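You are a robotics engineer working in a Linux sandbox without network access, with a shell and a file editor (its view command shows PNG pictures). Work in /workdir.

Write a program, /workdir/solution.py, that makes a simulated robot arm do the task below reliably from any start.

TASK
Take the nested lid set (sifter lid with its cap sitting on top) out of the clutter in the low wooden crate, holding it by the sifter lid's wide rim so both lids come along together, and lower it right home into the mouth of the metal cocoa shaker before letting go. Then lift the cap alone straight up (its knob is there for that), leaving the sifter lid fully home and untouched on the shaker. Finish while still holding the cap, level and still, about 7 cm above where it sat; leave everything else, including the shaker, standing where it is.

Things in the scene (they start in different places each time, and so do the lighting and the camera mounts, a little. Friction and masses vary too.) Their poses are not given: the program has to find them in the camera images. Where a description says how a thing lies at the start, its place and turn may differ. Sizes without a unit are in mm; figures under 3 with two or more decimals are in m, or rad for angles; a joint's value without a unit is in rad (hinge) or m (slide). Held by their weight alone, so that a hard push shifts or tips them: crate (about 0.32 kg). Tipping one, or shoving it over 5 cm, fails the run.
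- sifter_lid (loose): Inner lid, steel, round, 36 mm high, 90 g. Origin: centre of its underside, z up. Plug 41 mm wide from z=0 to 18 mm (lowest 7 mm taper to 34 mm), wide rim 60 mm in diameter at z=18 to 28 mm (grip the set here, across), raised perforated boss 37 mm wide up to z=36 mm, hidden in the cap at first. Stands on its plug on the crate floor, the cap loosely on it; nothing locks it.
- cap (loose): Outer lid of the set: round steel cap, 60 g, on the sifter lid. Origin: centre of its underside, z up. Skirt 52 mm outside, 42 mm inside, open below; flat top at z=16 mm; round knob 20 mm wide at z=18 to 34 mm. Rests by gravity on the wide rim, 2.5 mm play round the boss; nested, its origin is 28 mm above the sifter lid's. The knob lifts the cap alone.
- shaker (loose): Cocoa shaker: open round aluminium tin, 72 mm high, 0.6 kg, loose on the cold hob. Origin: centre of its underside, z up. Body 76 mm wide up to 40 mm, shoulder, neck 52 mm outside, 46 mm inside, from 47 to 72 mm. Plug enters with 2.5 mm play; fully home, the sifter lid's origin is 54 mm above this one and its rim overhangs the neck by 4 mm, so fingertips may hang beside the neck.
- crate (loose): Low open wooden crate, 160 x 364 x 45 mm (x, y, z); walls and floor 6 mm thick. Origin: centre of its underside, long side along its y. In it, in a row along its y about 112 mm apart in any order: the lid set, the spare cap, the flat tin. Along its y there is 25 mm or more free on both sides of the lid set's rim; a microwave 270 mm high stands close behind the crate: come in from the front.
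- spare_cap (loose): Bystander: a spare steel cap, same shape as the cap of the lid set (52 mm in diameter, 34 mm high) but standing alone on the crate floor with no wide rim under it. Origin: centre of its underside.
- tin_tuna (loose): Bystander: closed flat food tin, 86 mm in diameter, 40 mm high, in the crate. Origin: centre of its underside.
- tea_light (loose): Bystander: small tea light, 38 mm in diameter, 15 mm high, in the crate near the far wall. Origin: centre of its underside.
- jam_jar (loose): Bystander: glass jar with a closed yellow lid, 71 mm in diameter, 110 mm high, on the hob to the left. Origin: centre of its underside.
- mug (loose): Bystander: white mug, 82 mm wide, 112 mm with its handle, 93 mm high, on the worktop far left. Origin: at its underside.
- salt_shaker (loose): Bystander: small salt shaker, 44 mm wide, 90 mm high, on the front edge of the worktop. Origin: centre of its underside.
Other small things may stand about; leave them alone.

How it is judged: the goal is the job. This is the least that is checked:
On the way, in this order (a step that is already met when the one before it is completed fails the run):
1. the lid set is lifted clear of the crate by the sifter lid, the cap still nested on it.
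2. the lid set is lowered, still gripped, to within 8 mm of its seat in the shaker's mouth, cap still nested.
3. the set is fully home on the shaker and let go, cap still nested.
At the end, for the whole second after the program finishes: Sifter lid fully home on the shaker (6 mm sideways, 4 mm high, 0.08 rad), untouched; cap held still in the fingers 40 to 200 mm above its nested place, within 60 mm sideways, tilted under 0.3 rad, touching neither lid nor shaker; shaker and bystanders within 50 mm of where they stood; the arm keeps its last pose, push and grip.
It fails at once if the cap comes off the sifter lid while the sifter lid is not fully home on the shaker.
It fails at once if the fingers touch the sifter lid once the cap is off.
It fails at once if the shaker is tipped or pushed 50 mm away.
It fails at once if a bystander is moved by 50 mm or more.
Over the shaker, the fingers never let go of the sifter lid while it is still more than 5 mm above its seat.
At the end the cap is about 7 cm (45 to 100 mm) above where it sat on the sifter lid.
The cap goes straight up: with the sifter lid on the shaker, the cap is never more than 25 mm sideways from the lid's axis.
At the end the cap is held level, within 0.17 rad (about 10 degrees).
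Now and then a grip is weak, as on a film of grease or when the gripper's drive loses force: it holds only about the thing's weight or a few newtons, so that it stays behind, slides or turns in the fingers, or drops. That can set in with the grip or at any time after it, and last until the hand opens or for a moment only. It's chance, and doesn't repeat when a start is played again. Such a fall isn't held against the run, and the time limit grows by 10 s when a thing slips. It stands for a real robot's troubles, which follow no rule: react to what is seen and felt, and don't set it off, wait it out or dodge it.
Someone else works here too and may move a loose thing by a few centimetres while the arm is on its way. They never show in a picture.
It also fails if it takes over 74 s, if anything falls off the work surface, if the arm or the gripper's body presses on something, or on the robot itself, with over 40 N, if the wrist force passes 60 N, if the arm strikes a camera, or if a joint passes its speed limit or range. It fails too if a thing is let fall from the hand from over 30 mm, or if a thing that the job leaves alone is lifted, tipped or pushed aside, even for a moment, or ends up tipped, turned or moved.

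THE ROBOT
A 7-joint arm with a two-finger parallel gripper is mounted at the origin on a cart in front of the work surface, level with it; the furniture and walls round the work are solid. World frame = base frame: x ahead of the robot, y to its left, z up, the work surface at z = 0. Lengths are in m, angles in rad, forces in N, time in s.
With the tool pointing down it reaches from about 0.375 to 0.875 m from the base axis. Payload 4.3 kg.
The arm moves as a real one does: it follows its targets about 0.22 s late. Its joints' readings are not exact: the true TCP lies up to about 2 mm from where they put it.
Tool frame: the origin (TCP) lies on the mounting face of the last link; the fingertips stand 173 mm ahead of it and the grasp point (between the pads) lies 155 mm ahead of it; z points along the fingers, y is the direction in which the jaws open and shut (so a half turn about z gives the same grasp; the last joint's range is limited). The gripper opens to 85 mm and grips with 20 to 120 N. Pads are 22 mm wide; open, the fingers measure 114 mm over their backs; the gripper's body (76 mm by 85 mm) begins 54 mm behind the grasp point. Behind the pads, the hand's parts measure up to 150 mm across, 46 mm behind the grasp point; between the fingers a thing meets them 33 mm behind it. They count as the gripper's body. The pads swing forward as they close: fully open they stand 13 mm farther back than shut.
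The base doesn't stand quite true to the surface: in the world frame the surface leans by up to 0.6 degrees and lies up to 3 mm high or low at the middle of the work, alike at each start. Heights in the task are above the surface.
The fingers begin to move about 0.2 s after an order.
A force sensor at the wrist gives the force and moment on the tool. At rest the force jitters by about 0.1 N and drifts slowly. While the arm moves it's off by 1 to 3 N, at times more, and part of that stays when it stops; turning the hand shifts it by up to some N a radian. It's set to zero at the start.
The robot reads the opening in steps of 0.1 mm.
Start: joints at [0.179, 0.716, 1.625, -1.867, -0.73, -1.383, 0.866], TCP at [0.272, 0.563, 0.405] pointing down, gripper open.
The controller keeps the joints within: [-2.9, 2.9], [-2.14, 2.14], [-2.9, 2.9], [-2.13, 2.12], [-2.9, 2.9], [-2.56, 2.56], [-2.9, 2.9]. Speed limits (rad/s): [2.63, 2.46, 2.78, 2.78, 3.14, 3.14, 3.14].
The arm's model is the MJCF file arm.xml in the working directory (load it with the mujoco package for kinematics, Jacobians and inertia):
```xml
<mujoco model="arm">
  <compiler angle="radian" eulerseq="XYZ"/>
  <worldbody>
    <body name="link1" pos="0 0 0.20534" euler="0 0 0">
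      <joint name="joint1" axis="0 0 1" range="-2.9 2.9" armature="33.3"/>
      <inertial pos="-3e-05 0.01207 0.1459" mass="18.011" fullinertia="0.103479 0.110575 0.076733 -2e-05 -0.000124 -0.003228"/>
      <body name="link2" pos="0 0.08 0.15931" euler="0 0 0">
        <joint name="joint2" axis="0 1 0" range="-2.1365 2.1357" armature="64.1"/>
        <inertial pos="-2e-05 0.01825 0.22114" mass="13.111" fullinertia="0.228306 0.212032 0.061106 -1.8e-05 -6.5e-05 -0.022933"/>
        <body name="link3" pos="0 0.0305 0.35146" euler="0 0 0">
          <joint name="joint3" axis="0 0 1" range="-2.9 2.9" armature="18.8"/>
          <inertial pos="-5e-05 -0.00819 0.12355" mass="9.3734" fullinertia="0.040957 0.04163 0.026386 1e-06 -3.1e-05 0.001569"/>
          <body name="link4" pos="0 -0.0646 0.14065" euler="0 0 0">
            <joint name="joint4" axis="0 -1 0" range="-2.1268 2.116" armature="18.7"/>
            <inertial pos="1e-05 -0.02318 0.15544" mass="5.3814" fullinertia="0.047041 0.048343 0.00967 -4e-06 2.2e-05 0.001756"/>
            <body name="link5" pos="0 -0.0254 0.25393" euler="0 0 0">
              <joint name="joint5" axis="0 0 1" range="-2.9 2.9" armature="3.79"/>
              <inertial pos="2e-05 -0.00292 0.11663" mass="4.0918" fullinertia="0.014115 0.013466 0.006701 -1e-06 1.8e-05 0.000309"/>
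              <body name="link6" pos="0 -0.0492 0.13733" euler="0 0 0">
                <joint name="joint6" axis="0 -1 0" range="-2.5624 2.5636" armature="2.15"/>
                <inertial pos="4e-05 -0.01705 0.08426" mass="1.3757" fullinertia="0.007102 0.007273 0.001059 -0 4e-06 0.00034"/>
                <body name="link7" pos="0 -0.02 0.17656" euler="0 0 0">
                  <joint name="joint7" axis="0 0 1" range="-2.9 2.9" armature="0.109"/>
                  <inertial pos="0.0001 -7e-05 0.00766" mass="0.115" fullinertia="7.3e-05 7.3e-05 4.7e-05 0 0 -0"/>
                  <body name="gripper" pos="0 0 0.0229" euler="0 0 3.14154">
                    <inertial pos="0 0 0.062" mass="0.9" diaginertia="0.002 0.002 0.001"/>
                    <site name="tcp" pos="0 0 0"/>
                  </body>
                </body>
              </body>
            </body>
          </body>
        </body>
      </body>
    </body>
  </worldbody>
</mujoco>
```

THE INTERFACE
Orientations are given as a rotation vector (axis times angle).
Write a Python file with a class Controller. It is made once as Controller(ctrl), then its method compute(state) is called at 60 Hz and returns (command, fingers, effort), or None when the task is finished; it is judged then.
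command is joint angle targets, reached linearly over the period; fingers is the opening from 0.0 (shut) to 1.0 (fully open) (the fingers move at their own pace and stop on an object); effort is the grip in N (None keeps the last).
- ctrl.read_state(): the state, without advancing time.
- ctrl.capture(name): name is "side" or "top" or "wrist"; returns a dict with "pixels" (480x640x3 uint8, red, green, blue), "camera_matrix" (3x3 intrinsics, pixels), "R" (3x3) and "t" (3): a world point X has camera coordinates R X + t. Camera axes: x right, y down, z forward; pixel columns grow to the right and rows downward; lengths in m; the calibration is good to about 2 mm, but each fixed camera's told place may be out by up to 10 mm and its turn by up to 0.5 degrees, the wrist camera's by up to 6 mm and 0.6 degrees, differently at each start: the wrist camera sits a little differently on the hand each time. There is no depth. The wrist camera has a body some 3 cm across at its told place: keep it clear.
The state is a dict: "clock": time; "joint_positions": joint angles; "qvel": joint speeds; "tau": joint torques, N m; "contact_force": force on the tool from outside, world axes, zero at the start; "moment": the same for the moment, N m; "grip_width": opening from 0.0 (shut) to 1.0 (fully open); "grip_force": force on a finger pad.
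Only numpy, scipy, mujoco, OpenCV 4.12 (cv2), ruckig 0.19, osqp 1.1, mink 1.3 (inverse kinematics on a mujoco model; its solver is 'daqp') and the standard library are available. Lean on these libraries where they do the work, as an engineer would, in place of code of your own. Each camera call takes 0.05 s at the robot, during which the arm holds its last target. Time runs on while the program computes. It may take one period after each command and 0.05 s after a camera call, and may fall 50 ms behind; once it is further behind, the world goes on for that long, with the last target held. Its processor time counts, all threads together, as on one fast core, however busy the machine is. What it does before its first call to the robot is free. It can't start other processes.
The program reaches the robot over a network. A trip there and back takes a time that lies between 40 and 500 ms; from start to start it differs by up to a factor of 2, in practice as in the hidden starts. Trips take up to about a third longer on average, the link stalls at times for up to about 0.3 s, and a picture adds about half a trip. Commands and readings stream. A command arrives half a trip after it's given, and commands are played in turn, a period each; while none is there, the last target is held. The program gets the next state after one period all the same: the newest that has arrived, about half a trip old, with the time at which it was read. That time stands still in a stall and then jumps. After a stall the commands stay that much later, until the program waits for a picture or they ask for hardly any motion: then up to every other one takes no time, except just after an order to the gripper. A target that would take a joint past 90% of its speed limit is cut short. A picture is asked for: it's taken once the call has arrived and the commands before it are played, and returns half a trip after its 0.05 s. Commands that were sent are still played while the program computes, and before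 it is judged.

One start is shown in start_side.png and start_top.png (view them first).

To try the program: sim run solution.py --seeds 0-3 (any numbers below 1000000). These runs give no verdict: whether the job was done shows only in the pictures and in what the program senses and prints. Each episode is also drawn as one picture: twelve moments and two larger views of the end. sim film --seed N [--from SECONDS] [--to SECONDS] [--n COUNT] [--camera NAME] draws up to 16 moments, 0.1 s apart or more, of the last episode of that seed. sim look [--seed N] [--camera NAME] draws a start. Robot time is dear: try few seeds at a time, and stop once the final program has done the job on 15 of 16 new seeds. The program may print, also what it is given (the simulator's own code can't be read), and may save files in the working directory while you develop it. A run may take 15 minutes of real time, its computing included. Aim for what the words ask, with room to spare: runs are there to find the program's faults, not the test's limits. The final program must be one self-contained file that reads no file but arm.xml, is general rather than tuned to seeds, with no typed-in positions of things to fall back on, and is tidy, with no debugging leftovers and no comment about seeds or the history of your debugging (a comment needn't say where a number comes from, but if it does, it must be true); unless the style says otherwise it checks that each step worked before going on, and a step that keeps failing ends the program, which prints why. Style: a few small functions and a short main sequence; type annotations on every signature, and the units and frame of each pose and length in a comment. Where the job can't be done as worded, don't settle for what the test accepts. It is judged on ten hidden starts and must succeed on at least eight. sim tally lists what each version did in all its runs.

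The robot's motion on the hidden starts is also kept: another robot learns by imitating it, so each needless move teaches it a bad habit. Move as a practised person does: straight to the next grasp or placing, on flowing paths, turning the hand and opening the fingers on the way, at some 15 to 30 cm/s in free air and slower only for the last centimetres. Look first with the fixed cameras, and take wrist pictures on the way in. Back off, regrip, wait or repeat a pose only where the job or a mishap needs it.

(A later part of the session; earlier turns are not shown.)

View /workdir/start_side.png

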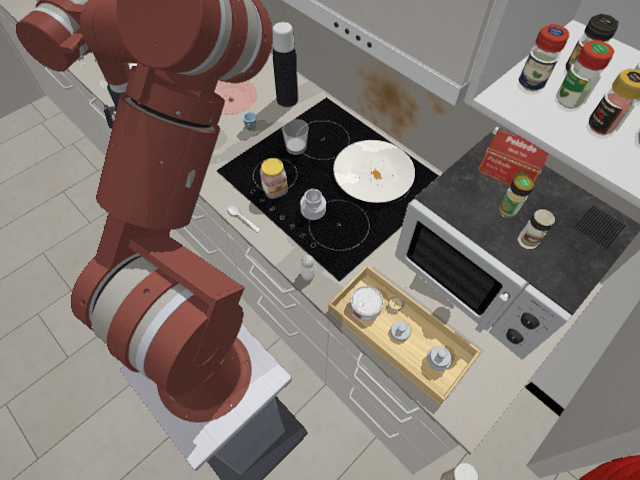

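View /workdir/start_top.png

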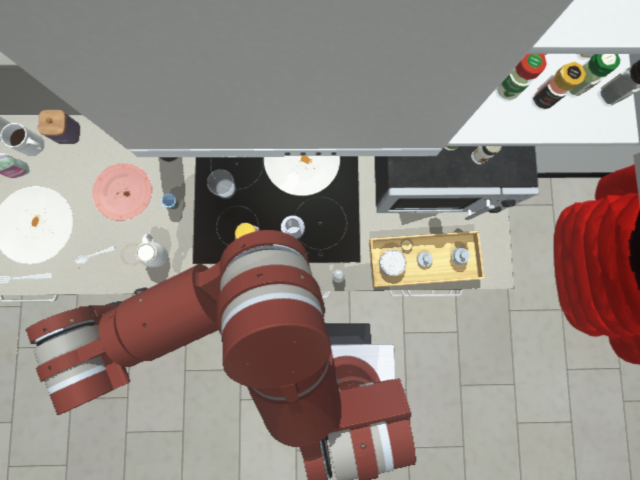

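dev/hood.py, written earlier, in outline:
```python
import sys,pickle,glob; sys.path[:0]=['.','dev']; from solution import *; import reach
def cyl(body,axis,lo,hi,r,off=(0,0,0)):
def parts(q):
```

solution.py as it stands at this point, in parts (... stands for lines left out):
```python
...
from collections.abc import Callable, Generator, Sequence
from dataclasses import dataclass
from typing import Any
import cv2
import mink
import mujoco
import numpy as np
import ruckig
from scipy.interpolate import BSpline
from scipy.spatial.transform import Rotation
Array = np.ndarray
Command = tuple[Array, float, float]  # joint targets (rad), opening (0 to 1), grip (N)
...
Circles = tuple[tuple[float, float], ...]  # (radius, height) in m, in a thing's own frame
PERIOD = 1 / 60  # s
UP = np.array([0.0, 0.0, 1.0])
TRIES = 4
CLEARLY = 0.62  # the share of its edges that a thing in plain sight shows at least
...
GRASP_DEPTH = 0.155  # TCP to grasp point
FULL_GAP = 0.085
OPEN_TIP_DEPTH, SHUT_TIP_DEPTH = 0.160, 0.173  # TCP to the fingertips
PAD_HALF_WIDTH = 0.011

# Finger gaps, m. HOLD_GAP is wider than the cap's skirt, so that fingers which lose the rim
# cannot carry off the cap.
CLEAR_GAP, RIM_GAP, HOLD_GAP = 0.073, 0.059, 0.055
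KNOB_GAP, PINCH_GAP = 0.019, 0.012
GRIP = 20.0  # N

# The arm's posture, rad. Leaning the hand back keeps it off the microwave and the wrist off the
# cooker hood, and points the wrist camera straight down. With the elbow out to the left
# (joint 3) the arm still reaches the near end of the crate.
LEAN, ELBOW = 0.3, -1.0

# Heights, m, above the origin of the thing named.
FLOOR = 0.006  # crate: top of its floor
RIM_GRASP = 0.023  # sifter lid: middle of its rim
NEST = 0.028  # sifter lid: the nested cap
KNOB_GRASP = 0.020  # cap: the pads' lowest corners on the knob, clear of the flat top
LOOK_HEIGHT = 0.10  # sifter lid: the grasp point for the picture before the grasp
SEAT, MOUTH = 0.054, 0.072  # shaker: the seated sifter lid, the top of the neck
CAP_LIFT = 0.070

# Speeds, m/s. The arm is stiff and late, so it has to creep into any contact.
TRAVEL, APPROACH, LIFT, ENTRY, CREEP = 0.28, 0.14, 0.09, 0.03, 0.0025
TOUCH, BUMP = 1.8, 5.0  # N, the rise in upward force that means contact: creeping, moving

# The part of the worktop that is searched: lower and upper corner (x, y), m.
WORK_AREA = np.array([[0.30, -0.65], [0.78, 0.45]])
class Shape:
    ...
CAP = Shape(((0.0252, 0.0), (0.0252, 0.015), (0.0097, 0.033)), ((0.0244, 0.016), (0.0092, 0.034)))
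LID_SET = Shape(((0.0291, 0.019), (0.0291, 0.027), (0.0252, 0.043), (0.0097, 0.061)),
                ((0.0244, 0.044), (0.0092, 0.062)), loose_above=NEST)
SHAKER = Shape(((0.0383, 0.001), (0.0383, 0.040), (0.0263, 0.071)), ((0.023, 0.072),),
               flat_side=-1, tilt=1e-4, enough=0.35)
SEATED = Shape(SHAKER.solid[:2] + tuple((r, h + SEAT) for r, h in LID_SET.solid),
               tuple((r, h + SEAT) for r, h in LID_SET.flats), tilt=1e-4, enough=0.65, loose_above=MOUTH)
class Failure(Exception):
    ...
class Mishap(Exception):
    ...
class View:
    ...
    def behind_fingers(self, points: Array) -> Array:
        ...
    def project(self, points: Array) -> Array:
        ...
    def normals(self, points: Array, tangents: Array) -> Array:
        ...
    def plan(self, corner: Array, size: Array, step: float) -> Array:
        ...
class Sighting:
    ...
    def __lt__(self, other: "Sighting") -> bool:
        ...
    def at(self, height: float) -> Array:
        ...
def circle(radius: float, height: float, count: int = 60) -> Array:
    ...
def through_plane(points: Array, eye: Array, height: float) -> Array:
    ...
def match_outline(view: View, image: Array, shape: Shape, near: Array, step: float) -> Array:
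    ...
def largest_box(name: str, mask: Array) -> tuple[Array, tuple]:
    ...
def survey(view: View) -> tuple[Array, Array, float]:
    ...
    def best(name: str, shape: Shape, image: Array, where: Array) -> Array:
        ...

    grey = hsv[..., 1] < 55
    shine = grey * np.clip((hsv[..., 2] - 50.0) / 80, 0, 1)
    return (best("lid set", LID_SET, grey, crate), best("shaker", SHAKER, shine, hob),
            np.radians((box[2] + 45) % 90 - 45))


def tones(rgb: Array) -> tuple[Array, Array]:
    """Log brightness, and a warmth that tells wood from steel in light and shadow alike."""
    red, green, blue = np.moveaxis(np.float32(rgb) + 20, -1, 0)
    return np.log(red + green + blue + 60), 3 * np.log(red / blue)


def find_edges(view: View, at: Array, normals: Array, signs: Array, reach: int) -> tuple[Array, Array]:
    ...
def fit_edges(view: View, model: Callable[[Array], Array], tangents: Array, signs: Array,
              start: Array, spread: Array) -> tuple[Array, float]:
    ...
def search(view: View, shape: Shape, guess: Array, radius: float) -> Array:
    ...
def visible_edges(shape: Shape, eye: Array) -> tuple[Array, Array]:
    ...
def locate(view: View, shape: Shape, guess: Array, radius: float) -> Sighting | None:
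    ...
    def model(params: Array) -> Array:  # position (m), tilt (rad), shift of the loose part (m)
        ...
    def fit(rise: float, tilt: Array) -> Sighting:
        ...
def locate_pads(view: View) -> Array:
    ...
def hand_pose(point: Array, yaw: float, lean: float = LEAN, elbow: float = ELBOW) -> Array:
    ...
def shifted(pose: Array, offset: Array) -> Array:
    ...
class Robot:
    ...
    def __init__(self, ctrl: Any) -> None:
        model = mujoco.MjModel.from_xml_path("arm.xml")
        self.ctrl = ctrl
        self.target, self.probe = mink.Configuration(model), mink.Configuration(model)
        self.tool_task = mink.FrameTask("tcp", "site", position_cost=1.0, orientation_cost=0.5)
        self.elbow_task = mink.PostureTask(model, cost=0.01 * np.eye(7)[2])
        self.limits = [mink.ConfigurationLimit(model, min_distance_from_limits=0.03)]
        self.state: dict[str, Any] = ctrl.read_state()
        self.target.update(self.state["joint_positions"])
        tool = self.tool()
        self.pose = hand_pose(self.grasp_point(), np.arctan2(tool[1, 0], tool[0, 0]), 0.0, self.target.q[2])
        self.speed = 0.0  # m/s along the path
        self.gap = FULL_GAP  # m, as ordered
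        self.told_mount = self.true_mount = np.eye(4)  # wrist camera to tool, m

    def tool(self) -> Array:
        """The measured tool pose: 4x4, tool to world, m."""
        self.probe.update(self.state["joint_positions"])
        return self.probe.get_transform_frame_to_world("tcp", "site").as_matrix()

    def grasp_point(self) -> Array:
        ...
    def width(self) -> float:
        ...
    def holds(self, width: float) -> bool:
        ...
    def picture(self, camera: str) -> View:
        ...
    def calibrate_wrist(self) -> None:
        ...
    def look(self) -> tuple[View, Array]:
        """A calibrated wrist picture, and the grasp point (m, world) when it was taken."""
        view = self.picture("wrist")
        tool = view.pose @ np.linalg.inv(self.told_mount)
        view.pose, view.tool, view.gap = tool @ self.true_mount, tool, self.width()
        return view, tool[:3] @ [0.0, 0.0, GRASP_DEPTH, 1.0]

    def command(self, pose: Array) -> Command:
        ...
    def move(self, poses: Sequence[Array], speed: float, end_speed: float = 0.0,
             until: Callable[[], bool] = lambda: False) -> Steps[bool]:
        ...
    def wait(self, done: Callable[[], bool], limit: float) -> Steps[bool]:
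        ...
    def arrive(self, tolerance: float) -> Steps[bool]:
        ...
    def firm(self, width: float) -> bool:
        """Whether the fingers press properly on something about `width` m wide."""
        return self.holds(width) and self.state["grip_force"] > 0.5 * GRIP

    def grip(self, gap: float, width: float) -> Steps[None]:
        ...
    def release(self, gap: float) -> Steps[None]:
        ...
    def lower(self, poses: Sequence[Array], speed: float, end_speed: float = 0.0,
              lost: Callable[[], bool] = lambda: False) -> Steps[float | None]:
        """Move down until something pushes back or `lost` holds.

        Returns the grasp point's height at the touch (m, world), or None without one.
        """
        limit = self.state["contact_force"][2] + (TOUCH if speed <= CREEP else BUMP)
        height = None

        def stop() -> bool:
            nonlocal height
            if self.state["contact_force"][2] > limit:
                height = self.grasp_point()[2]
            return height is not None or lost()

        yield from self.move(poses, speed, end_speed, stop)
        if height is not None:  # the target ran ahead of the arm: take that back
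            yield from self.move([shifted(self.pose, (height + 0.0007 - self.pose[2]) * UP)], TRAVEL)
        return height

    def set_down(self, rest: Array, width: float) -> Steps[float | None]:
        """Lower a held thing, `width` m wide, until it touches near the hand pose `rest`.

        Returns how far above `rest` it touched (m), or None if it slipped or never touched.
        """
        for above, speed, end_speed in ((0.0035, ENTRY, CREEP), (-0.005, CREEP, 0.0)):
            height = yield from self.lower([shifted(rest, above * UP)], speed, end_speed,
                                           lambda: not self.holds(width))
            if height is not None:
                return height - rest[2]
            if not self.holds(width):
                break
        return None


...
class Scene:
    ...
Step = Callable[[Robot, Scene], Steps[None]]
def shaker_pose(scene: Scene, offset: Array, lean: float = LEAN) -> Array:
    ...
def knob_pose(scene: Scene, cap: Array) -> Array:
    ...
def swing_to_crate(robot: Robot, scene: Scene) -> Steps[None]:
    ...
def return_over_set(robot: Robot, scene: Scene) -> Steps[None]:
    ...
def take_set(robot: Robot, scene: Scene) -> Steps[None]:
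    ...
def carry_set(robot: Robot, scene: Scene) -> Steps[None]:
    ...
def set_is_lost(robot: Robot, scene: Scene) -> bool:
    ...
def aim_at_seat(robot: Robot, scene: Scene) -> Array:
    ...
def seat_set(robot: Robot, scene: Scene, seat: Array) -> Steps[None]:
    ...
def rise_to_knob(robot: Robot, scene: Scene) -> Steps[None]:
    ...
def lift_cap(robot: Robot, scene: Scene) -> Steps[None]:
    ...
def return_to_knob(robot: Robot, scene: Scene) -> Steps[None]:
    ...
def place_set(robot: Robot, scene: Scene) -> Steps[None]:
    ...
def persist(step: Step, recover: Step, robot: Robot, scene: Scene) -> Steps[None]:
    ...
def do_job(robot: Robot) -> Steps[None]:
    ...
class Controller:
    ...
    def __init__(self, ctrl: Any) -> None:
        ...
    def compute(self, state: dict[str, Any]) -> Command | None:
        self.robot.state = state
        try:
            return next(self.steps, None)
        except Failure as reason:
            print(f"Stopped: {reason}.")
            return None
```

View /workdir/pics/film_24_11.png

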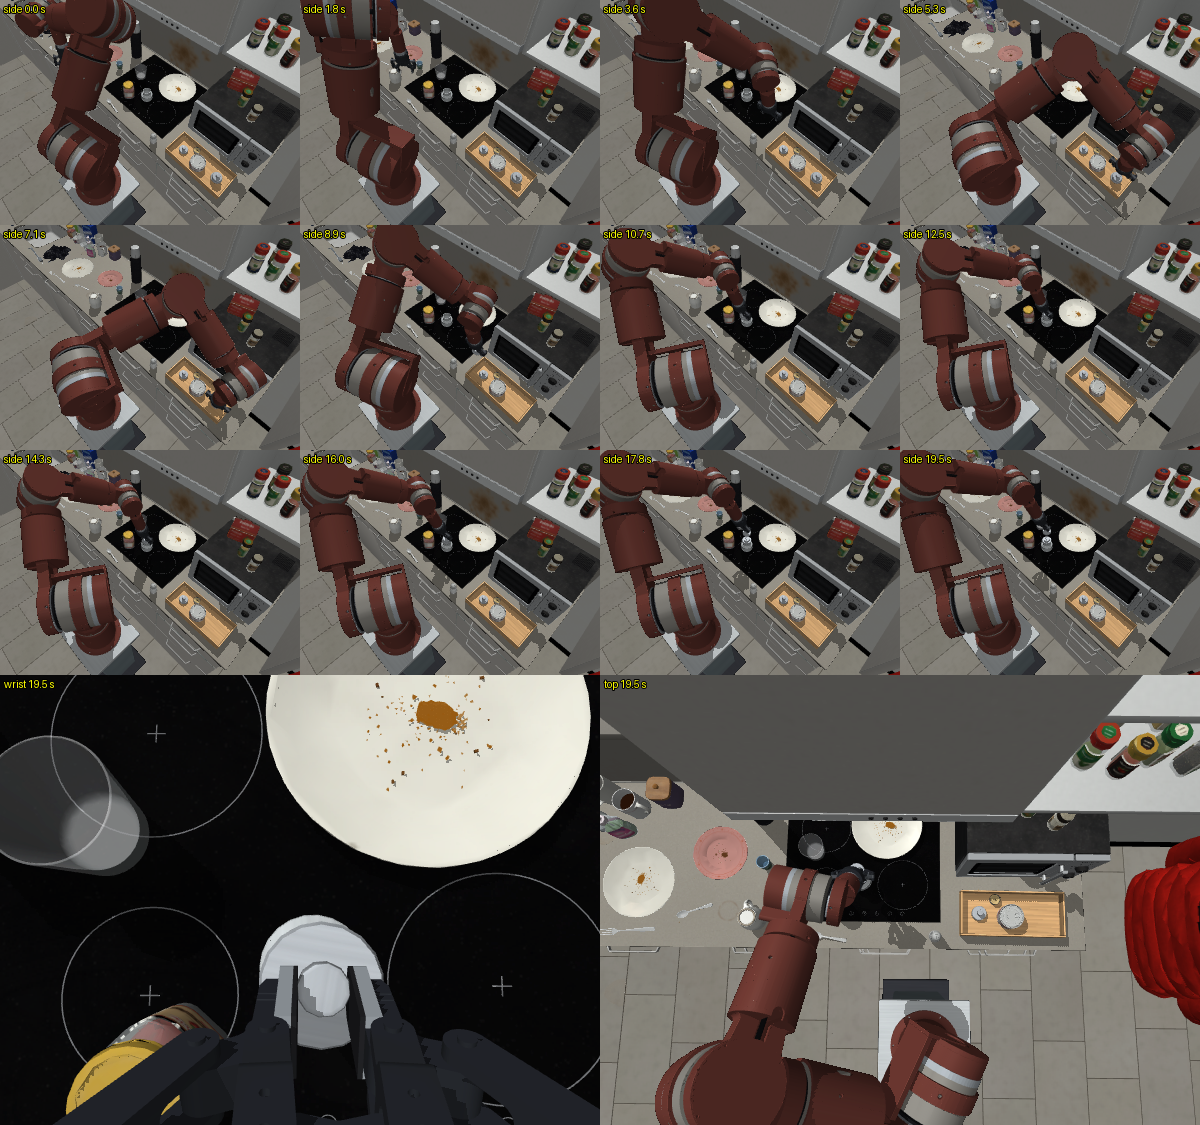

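```bash
cd /workdir; cp solution.py dev/v2.py; python - <<'E'
s=open('solution.py').read()
def rep(a,b):
    global s
    assert s.count(a)==1,(a,s.count(a)); s=s.replace(a,b)
def between(a,b,new):
    global s
    i=s.index(a); j=s.index(b,i); s=s[:i]+new+s[j:]
rep('''def tones(''','''def find_jar(view: View) -> Array | None:
    """From a fixed camera: the jam jar's (x, y) by its yellow lid, m, if it is in sight."""
    step, (low, high) = 0.002, WORK_AREA
    hsv = cv2.cvtColor(view.plan(np.r_[low, JAR_TOP], high - low, step), cv2.COLOR_RGB2HSV)
    _, _, stats, centres = cv2.connectedComponentsWithStats(cv2.inRange(hsv, (21, 120, 90), (35, 255, 255)))
    misfit = abs(stats[:, cv2.CC_STAT_AREA] * step ** 2 / (np.pi * JAR_RADIUS ** 2) - 1)
    return low + step * centres[misfit.argmin()] if misfit.min() < 0.4 else None


def tones(''')
rep("CAP_LIFT = 0.070\n","CAP_LIFT = 0.070  # the nested cap: where it is to be held in the end\nJAR_TOP, JAR_RADIUS = 0.110, 0.0355  # jam jar: its lid, and that lid's radius\n")
rep("        self.gap = FULL_GAP  # m, as ordered\n","        self.gap = FULL_GAP  # m, as ordered\n        self.faltered = False  # whether the grip has been weak since the last wrist picture\n")
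rep('''    def tool(self)''','''    def sense(self, state: dict[str, Any]) -> None:
        """Take in a new reading."""
        self.state = state
        self.faltered |= state["grip_force"] < FIRM

    def tool(self)''')
rep("GRIP = 20.0  # N","GRIP, FIRM = 20.0, 15.0  # N, as ordered, and the least that counts as a sound grip")
rep('self.state["grip_force"] > 0.5 * GRIP','self.state["grip_force"] >= FIRM')
rep("        view.pose, view.tool, view.gap = tool @ self.true_mount, tool, self.width()\n","        view.pose, view.tool, view.gap = tool @ self.true_mount, tool, self.width()\n        self.faltered = False\n")
rep("        self.robot.state = state\n","        self.robot.sense(state)\n")
rep("              lost: Callable[[], bool] = lambda: False) -> Steps[float | None]:\n        \"\"\"Move down until something pushes back or `lost` holds.","              until: Callable[[], bool] = lambda: False) -> Steps[float | None]:\n        \"\"\"Move down until something pushes back or `until` holds.")
rep("return height is not None or lost()","return height is not None or until()")
between("    def set_down","class Controller",'''    def set_down(self, rest: Array, depth: float, width: float) -> Steps[float | None]:
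        """Lower a held thing, `width` m wide, into a fit `depth` m deep that ends at the pose `rest`.

        Returns how far above `rest` it touched (m). Returns None if it dropped or never touched,
        or if the grip came back after faltering, which leaves the thing's height in doubt.
        """
        def unsure() -> bool:
            return not self.holds(width) or (self.faltered and self.firm(width))

        way_in = [shifted(rest, (depth + above) * UP) for above in (0.025, 0.018, 0.005)]
        if (yield from self.move(way_in, APPROACH, ENTRY, unsure)):
            return None
        height = yield from self.lower([shifted(rest, 0.0025 * UP)], ENTRY, CREEP, unsure)
        if height is None and self.speed > CREEP / 2:
            height = yield from self.lower([shifted(rest, -0.006 * UP)], CREEP, until=lambda: not self.holds(width))
        return None if height is None else height - rest[2]


# ------------------------------------------------------------------------------------- job

@dataclass
class Scene:
    """What is known so far."""
    lid: Array  # m, world: the sifter lid
    shaker: Array  # m, world
    crate_yaw: float  # rad, about z
    shaker_yaw: float = 0.0  # rad, about z: the hand's turn at the shaker
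    grip_height: float = RIM_GRASP  # m, the grasp point above the held sifter lid
    stand_back: bool = False  # whether the shaker has to be looked for from further off


Step = Callable[[Robot, Scene], Steps[None]]


def yaw_clear_of(jar: Array | None, shaker: Array) -> float:
    """The hand's turn at the shaker (rad) that keeps the fingers' backs off a nearby jar (m, world)."""
    if jar is None or np.linalg.norm(jar - shaker[:2]) > 0.125:
        return 0.0
    bearing = np.arctan2(*(jar - shaker[:2])[::-1])
    return np.clip(bearing - np.pi / 4, 0.0, 1.2) if bearing < 2.1 else 0.0


def shaker_pose(scene: Scene, offset: Array, lean: float = LEAN) -> Array:
    """The hand at `offset` (m, world) from the shaker.

    Far back on the hob and straight ahead, the elbow comes up so that the end of the wrist's
    housing turns away from the cooker hood.
    """
    x, y, _ = scene.shaker
    rise = np.interp(x, [0.47, 0.58], [0.0, 0.6]) * np.interp(y, [0.05, 0.22], [1.0, 0.0])
    return hand_pose(scene.shaker + offset, scene.shaker_yaw, lean, ELBOW + rise)


def knob_pose(scene: Scene, cap: Array) -> Array:
    """The hand on the knob of a cap (m, world), leaning further back the nearer the hood is."""
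    lean = np.interp(scene.shaker[0], [0.50, 0.65], [LEAN, 0.52])
    tips = cap + (KNOB_GRASP + PAD_HALF_WIDTH * np.sin(lean)) * UP
    back = Rotation.from_euler("ZY", [scene.shaker_yaw, -lean]).apply(UP)
    return shaker_pose(scene, tips + (SHUT_TIP_DEPTH - GRASP_DEPTH) * back - scene.shaker, lean)


def levelled(held: Sighting, height: float, hand: Array, yaw: float) -> tuple[Array, float]:
    """For a thing gripped `height` m up, with the grasp point at `hand` (m, world).

    Returns the grasp point's offset from the thing once that is level (m, world), and the extra
    lean that levels it (rad). Tilts within the measuring error are ignored.
    """
    jaw_axis = np.array([-np.sin(yaw), np.cos(yaw), 0.0])
    turn = held.tilt @ jaw_axis if abs(held.tilt @ jaw_axis) > 0.07 else 0.0
    return Rotation.from_rotvec(-turn * jaw_axis).apply(hand - held.at(height)) + height * UP, turn


def swing_to_crate(robot: Robot, scene: Scene) -> Steps[None]:
    """Arc round the base to above the lid set, turning the hand and the elbow on the way."""
    start, end = robot.pose, hand_pose(scene.lid + LOOK_HEIGHT * UP, scene.crate_yaw)
    bearings = np.arctan2([start[1], end[1]], [start[0], end[0]])
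    arc = []  # by share of the way: distance from the base and height (m), share of the turning
    for share, radius, height, turned in ((0.2, 0.63, 0.22, 0.4), (0.55, 0.51, 0.19, 0.9)):
        bearing = np.interp(share, [0, 1], bearings)
        point = [radius * np.cos(bearing), radius * np.sin(bearing), height]
        arc.append(np.r_[point, start[3:] + turned * (end - start)[3:]])
    robot.gap = CLEAR_GAP
    yield from robot.move([*arc, shifted(end, np.array([-0.02, 0.0, 0.06])), end], TRAVEL)


def take_set(robot: Robot, scene: Scene) -> Steps[None]:
    """From above: find the lid set, down on the floor or up on something, and grip its rim."""
    view, hand = robot.look()
    for shape, level, lid_height in ((LID_SET, FLOOR, 0.0), (SEATED, scene.shaker[2], SEAT), (LID_SET, SEAT, 0.0)):
        if seen := locate(view, shape, np.r_[scene.lid[:2], level], 0.6 * hand[2]):
            break
    else:
        raise Mishap("no upright lid set with its cap on is in sight")
    scene.lid = seen.at(lid_height)
    grasp = np.r_[seen.at(lid_height + RIM_GRASP), robot.pose[3:]]
    way_in = [shifted(grasp, 0.075 * UP), shifted(grasp, 0.055 * UP), shifted(grasp, 0.03 * UP), grasp]
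    if (yield from robot.lower(way_in, APPROACH)) is not None:
        raise Mishap("the fingers met something beside the rim")
    yield from robot.arrive(0.005)
    yield from robot.grip(HOLD_GAP, RIM_GAP)
    scene.grip_height = robot.grasp_point()[2] - scene.lid[2]


def set_is_lost(robot: Robot, scene: Scene) -> bool:
    """Whether the rim has left the fingers; keeps track of where it was last."""
    scene.lid = robot.grasp_point() - scene.grip_height * UP
    return not robot.holds(RIM_GAP)


def carry_set(robot: Robot, scene: Scene) -> Steps[None]:
    """Lift the set clear and carry it to just short of the shaker, which it then does not hide."""
    short = [-0.095 if scene.stand_back else -0.055, -0.035, MOUTH + RIM_GRASP + 0.025]  # m, hand's heading
    lookout = shaker_pose(scene, Rotation.from_euler("z", scene.shaker_yaw).apply(short))
    lookout[0] = max(lookout[0], NEAREST)
    raised = shifted(robot.pose, (lookout[2] - robot.pose[2]) * UP)
    along = [raised + share * (lookout - raised) for share in (0.25, 0.9)]
    for pose in along:  # stay in front of the microwave until past it
        pose[0] = min(pose[0], raised[0])
    way = [0.4 * robot.pose + 0.6 * raised, raised, *along, lookout]
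    if (yield from robot.move(way, TRAVEL, until=lambda: set_is_lost(robot, scene))):
        raise Mishap("the lid set slipped from the fingers")


def aim_at_seat(robot: Robot, scene: Scene) -> Array:
    """From one picture of both the held set and the shaker: the hand pose that seats the set."""
    view, hand = robot.look()
    if shaker := locate(view, SHAKER, scene.shaker, 0.07):
        scene.shaker = shaker.position
    if not shaker or (shaker.support < CLEARLY and not scene.stand_back):
        scene.stand_back = True
        raise Mishap("the shaker is not in plain sight")
    if not (held := locate(view, LID_SET, hand - scene.grip_height * UP, 0.012)):
        raise Mishap("the lid set does not look right in the fingers")
    offset, turn = levelled(held, RIM_GRASP, hand, scene.shaker_yaw)
    offset[2] = max(offset[2], scene.grip_height - 0.002)  # it can have slid down, but not up
    return shaker_pose(scene, SEAT * UP + offset, LEAN + turn)


def seat_set(robot: Robot, scene: Scene, seat: Array) -> Steps[None]:
    """Lower the set into the mouth until it is felt to rest at the `seat` pose, then let go."""
    touch = yield from robot.set_down(seat, MOUTH - SEAT, RIM_GAP)
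    if set_is_lost(robot, scene):
        raise Mishap("the lid set slipped from the fingers")
    if touch is None or touch > 0.0035:
        raise Mishap("the lid set did not come to rest on its seat")
    scene.lid = scene.shaker + (SEAT + touch / 2) * UP  # midway between sight and touch
    yield from robot.release(CLEAR_GAP)


def rise_to_knob(robot: Robot, scene: Scene) -> Steps[None]:
    """Slide the open fingers up to the knob, and see that the set is home with its cap on."""
    yield from robot.move([shifted(robot.pose, 0.02 * UP), knob_pose(scene, scene.lid + NEST * UP)], APPROACH)
    seen = locate(robot.look()[0], SEATED, scene.shaker, 0.012)
    if not seen or np.linalg.norm(seen.position - scene.shaker) > 0.008:
        raise Mishap("the lid set is not home")


def place_set(robot: Robot, scene: Scene) -> Steps[None]:
    """Bring the lid set home on the shaker and leave the open fingers at the knob."""
    if not robot.holds(RIM_GAP):
        yield from take_set(robot, scene)
    yield from carry_set(robot, scene)
    yield from seat_set(robot, scene, aim_at_seat(robot, scene))
    yield from rise_to_knob(robot, scene)


def return_over_set(robot: Robot, scene: Scene) -> Steps[None]:
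    """Unless the set is still held: open the fingers and go above where it was last."""
    if robot.holds(RIM_GAP):
        return
    yield from robot.release(CLEAR_GAP)
    over = np.r_[max(scene.lid[0] - 0.025, NEAREST), scene.lid[1], SEAT + LOOK_HEIGHT, robot.pose[3:]]
    yield from robot.move([shifted(robot.pose, (over[2] - robot.pose[2]) * UP), over], TRAVEL)
    yield from robot.arrive(0.01)


def aim_at_nest(robot: Robot, scene: Scene) -> Steps[Array]:
    """From a picture of the held cap: the hand pose that would nest it, level, on the sifter lid."""
    yield from robot.arrive(0.002)
    nest = scene.lid + NEST * UP
    view, hand = robot.look()
    held = locate(view, CAP, nest + hand - knob_pose(scene, nest)[:3], 0.015)
    yield robot.command(robot.pose)  # for a reading newer than the picture
    if not robot.holds(KNOB_GAP):
        raise Mishap("the cap slipped from the fingers")
    if not held:
        raise Failure("the cap does not look right in the fingers")
    offset, turn = levelled(held, KNOB_GRASP, hand, scene.shaker_yaw)
    return np.r_[nest + offset, robot.pose[3:] + [0.0, turn, 0.0]]


def lift_cap(robot: Robot, scene: Scene) -> Steps[None]:
    """Pinch the knob and hold the cap level above the lid; a cap that is not held well is put back."""
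    yield from robot.grip(PINCH_GAP, KNOB_GAP)
    nested = robot.pose
    for _ in range(2):  # a second round only if it has slid or turned in the fingers
        aloft = shifted(nested, CAP_LIFT * UP)
        if (yield from robot.move([aloft], LIFT, until=lambda: not robot.holds(KNOB_GAP))):
            raise Mishap("the cap slipped from the fingers")
        expected, nested = nested, (yield from aim_at_nest(robot, scene))
        if not robot.firm(KNOB_GAP):
            break
        if np.linalg.norm(nested - expected) < 0.006:
            return
    yield from robot.set_down(nested, BOSS, KNOB_GAP)
    raise Mishap("the cap was not held well")


def return_to_knob(robot: Robot, scene: Scene) -> Steps[None]:
    """Open the fingers, find the cap on the sifter lid and put them round its knob again."""
    yield from robot.release(CLEAR_GAP)
    nest = scene.lid + NEST * UP
    if not (seen := locate(robot.look()[0], CAP, nest, 0.025)):
        raise Failure("the cap is no longer on the sifter lid")
    cap = seen.at(KNOB_GRASP) - KNOB_GRASP * UP
    cap[2] = max(cap[2], nest[2]) + KNOB_RADIUS * np.linalg.norm(seen.tilt)  # higher if it lies askew
    yield from robot.move([knob_pose(scene, cap)], APPROACH)
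    yield from robot.arrive(0.005)


def persist(step: Step, recover: Step, robot: Robot, scene: Scene) -> Steps[None]:
    """Do a step; after a mishap, recover and try again, a few times at most."""
    for tries_left in reversed(range(TRIES)):
        try:
            return (yield from step(robot, scene))
        except Mishap as mishap:
            if not tries_left:
                raise Failure(f"{step.__name__} keeps failing: {mishap}") from mishap
            print(f"Trying again: {mishap}.")
        yield from recover(robot, scene)


def do_job(robot: Robot) -> Steps[None]:
    """The whole job."""
    overview = robot.picture("side")
    scene = Scene(*survey(overview))
    scene.shaker_yaw = yaw_clear_of(find_jar(overview), scene.shaker)
    robot.calibrate_wrist()
    yield from swing_to_crate(robot, scene)
    yield from persist(place_set, return_over_set, robot, scene)
    yield from persist(lift_cap, return_to_knob, robot, scene)
    print("Done: the sifter lid is home and the cap is held above it.")


''')
s=s.replace("KNOB_RADIUS * np.linalg","PAD_HALF_WIDTH * np.linalg")
rep("LEAN, ELBOW = 0.3, -1.0\n","LEAN, ELBOW = 0.3, -1.0\nNEAREST = 0.40  # m, world x: how near the base the leaning hand can come\n")
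rep("NEST = 0.028  # sifter lid: the nested cap\n","NEST = 0.028  # sifter lid: the nested cap\nBOSS = 0.008  # the nested cap: the top of the boss inside it\n")
open('solution.py','w').write(s)
t=open('dev/tail.py').read()
t+='''
_sd=Robot.set_down
def _sd2(s,*a):
    r=yield from _sd(s,*a); print('  %.2f touch'%s.state['clock'],r and round(r*1e3,1),'yaw %.2f lean %.2f'%tuple(s.pose[3:5])); return r
Robot.set_down=_sd2
'''
open('dev/tail.py','w').write(t)
E
cat > dev/paths.py <<'E'
import sys; sys.path.insert(0,'dev')
from hood import *
import itertools
Z=np.linspace(.101,.168,14); HW=np.interp(Z,[.101,.109,.135,.168],[.06,.072,.058,.051]); HX=np.interp(Z,[.101,.125,.135],[.019,.019,.011])
hand=np.array([[sx*hx,sy*hw,z] for z,hw,hx in zip(Z,HW,HX) for sx in(-1,1) for sy in(-1,1)]+[[sx*.038,sy*.0425,z] for sx in(-1,0,1) for sy in(-1,0,1) for z in(.101,.05,0)]+[[.076+a,-.0065+b,.0315+c] for a in(-.02,.02) for b in(-.02,.02) for c in(-.02,.02)])
def box(P,lo,hi): return np.linalg.norm(np.maximum(np.maximum(lo-P,P-hi),0),axis=1).min()
def run(lid,sh,jar):
    q=reach.ik((*lid,.027),0,LEAN,ELBOW)[0]; r=Robot(type('C',(),{'read_state':lambda s:{'joint_positions':q,'grip_width':.059/.085,'grip_force':20,'contact_force':np.zeros(3),'clock':0}})())
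    r.pose=hand_pose([*lid,.027],0); sc=Scene(np.r_[lid,.004],np.r_[sh,.001],0); jar=np.array(jar); sc.shaker_yaw=yaw_clear_of(jar,sc.shaker)
    def all_():
        yield from carry_set(r,sc); seat=shaker_pose(sc,(SEAT+RIM_GRASP)*UP); yield from r.move([shifted(seat,a*UP) for a in(.043,.036,.023,0)],APPROACH)
        k=knob_pose(sc,sc.shaker+.082*UP); yield from r.move([shifted(r.pose,.02*UP),k],APPROACH); yield from r.move([shifted(k,.07*UP)],LIFT)
    Q=[];mw=hd=jr=1;side=err=0
    for c in all_():
        Q.append(c[0]); p,R=reach.fk(c[0]); P=hand@R.T+p; err=max(err,np.linalg.norm(p+R[:,2]*.155-r.pose[:3]))
        if len(Q)%3: continue
        mw=min(mw,box(P,[.585,-.54,0],[.9,-.115,.275]),box(P,[.555,-.43,.04],[.6,-.39,.245])); hd=min(hd,clear(c[0]))
        jr=min(jr,np.hypot(np.maximum(np.hypot(*(P[:,:2]-jar).T)-.0355,0),np.maximum(P[:,2]-.111,0)).min())
        if r.pose[2]<.075 and r.pose[1]<-.1: side=max(side,np.hypot(*(r.pose[:2]-lid)))
    Q=np.array(Q); print(lid,sh,jar.round(2),'yaw %.2f micro %.0f hood %.0f jar %.0f side %.0f err %.1f vmax %.2f q4 %.2f'%(sc.shaker_yaw,mw*1e3,hd*1e3,jr*1e3,side*1e3,err*1e3,(abs(np.diff(Q,axis=0)).max(0)*60/[2.63,2.46,2.78,2.78,3.14,3.14,3.14]).max(),Q[:,3].min()))
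for lid in[(.48,-.48),(.41,-.13),(.48,-.15)]:
    for sh in[(.63,-.01),(.46,-.01),(.54,0.),(.63,.27),(.46,.27)]: run(lid,sh,(.55,.45))
for sh in [(.48,.26),(.6,.26)]:
  for d in(.085,.105):
    for b in(55,75,90,105,118,123): run((.44,-.14),sh,np.array(sh)+d*np.array([np.cos(np.radians(b)),np.sin(np.radians(b))]))
E
python dev/paths.py
```

```text
(0.48, -0.48) (0.63, -0.01) [0.55 0.45] yaw 0.00 micro 2 hood 37 jar 357 side 1 err 0.0 vmax 0.40 q4 -1.92
(0.48, -0.48) (0.46, -0.01) [0.55 0.45] yaw 0.00 micro 18 hood 36 jar 363 side 1 err 0.0 vmax 0.30 q4 -2.10
(0.48, -0.48) (0.54, 0.0) [0.55 0.45] yaw 0.00 micro 14 hood 36 jar 344 side 1 err 0.0 vmax 0.27 q4 -1.98
(0.48, -0.48) (0.63, 0.27) [0.55 0.45] yaw 0.00 micro 14 hood 35 jar 84 side 1 err 0.0 vmax 0.30 q4 -1.91
(0.48, -0.48) (0.46, 0.27) [0.55 0.45] yaw 0.00 micro 16 hood 35 jar 104 side 1 err 0.0 vmax 0.37 q4 -2.05
(0.41, -0.13) (0.63, -0.01) [0.55 0.45] yaw 0.00 micro 2 hood 40 jar 357 side 0 err 0.1 vmax 0.90 q4 -2.10
(0.41, -0.13) (0.46, -0.01) [0.55 0.45] yaw 0.00 micro 112 hood 90 jar 363 side 0 err 0.0 vmax 0.38 q4 -2.10
(0.41, -0.13) (0.54, 0.0) [0.55 0.45] yaw 0.00 micro 59 hood 67 jar 344 side 0 err 0.0 vmax 0.68 q4 -2.10
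(0.41, -0.13) (0.63, 0.27) [0.55 0.45] yaw 0.00 micro 114 hood 81 jar 84 side 1 err 0.0 vmax 0.38 q4 -2.10
(0.41, -0.13) (0.46, 0.27) [0.55 0.45] yaw 0.00 micro 114 hood 90 jar 104 side 1 err 0.1 vmax 0.42 q4 -2.10
(0.48, -0.15) (0.63, -0.01) [0.55 0.45] yaw 0.00 micro 2 hood 40 jar 357 side 0 err 0.0 vmax 0.62 q4 -1.96
(0.48, -0.15) (0.46, -0.01) [0.55 0.45] yaw 0.00 micro 44 hood 90 jar 363 side 0 err 0.0 vmax 0.29 q4 -2.10
(0.48, -0.15) (0.54, 0.0) [0.55 0.45] yaw 0.00 micro 44 hood 67 jar 344 side 0 err 0.0 vmax 0.42 q4 -1.98
(0.48, -0.15) (0.63, 0.27) [0.55 0.45] yaw 0.00 micro 44 hood 81 jar 84 side 1 err 0.0 vmax 0.31 q4 -1.93
(0.48, -0.15) (0.46, 0.27) [0.55 0.45] yaw 0.00 micro 44 hood 90 jar 104 side 1 err 0.0 vmax 0.35 q4 -2.02
(0.44, -0.14) (0.48, 0.26) [0.53 0.33] yaw 0.17 micro 84 hood 90 jar 11 side 1 err 0.0 vmax 0.31 q4 -2.03
(0.44, -0.14) (0.48, 0.26) [0.5  0.34] yaw 0.52 micro 83 hood 90 jar 11 side 1 err 0.0 vmax 0.31 q4 -2.02
(0.44, -0.14) (0.48, 0.26) [0.48 0.34] yaw 0.79 micro 83 hood 80 jar 11 side 1 err 0.0 vmax 0.31 q4 -2.01
(0.44, -0.14) (0.48, 0.26) [0.46 0.34] yaw 1.05 micro 83 hood 52 jar 11 side 1 err 0.0 vmax 0.31 q4 -1.99
(0.44, -0.14) (0.48, 0.26) [0.44 0.34] yaw 1.20 micro 83 hood 36 jar 8 side 1 err 0.0 vmax 0.31 q4 -1.99
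(0.44, -0.14) (0.48, 0.26) [0.43 0.33] yaw 0.00 micro 84 hood 90 jar 0 side 1 err 0.0 vmax 0.36 q4 -2.04
(0.44, -0.14) (0.48, 0.26) [0.54 0.35] yaw 0.17 micro 84 hood 90 jar 29 side 1 err 0.0 vmax 0.31 q4 -2.03
(0.44, -0.14) (0.48, 0.26) [0.51 0.36] yaw 0.52 micro 83 hood 90 jar 29 side 1 err 0.0 vmax 0.31 q4 -2.02
(0.44, -0.14) (0.48, 0.26) [0.48 0.36] yaw 0.79 micro 83 hood 80 jar 29 side 1 err 0.0 vmax 0.31 q4 -2.01
(0.44, -0.14) (0.48, 0.26) [0.45 0.36] yaw 1.05 micro 83 hood 52 jar 29 side 1 err 0.0 vmax 0.31 q4 -1.99
(0.44, -0.14) (0.48, 0.26) [0.43 0.35] yaw 1.20 micro 83 hood 36 jar 26 side 1 err 0.0 vmax 0.31 q4 -1.99
(0.44, -0.14) (0.48, 0.26) [0.42 0.35] yaw 0.00 micro 84 hood 90 jar 0 side 1 err 0.0 vmax 0.36 q4 -2.04
(0.44, -0.14) (0.6, 0.26) [0.65 0.33] yaw 0.17 micro 84 hood 66 jar 11 side 1 err 0.0 vmax 0.31 q4 -2.02
(0.44, -0.14) (0.6, 0.26) [0.62 0.34] yaw 0.52 micro 83 hood 20 jar 11 side 1 err 0.0 vmax 0.31 q4 -2.02
(0.44, -0.14) (0.6, 0.26) [0.6  0.34] yaw 0.79 micro 83 hood -6 jar 11 side 1 err 0.0 vmax 0.31 q4 -2.01
(0.44, -0.14) (0.6, 0.26) [0.58 0.34] yaw 1.05 micro 83 hood -25 jar 11 side 1 err 0.0 vmax 0.31 q4 -1.99
(0.44, -0.14) (0.6, 0.26) [0.56 0.34] yaw 1.20 micro 83 hood -30 jar 8 side 1 err 0.0 vmax 0.31 q4 -1.99
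(0.44, -0.14) (0.6, 0.26) [0.55 0.33] yaw 0.00 micro 84 hood 89 jar 0 side 1 err 0.0 vmax 0.35 q4 -2.02
(0.44, -0.14) (0.6, 0.26) [0.66 0.35] yaw 0.17 micro 84 hood 66 jar 29 side 1 err 0.0 vmax 0.31 q4 -2.02
(0.44, -0.14) (0.6, 0.26) [0.63 0.36] yaw 0.52 micro 83 hood 20 jar 29 side 1 err 0.0 vmax 0.31 q4 -2.02
(0.44, -0.14) (0.6, 0.26) [0.6  0.36] yaw 0.79 micro 83 hood -6 jar 29 side 1 err 0.0 vmax 0.31 q4 -2.01
(0.44, -0.14) (0.6, 0.26) [0.57 0.36] yaw 1.05 micro 83 hood -25 jar 29 side 1 err 0.0 vmax 0.31 q4 -1.99
(0.44, -0.14) (0.6, 0.26) [0.55 0.35] yaw 1.20 micro 83 hood -30 jar 26 side 1 err 0.0 vmax 0.31 q4 -1.99
(0.44, -0.14) (0.6, 0.26) [0.54 0.35] yaw 0.00 micro 84 hood 89 jar 0 side 1 err 0.0 vmax 0.35 q4 -2.02
```

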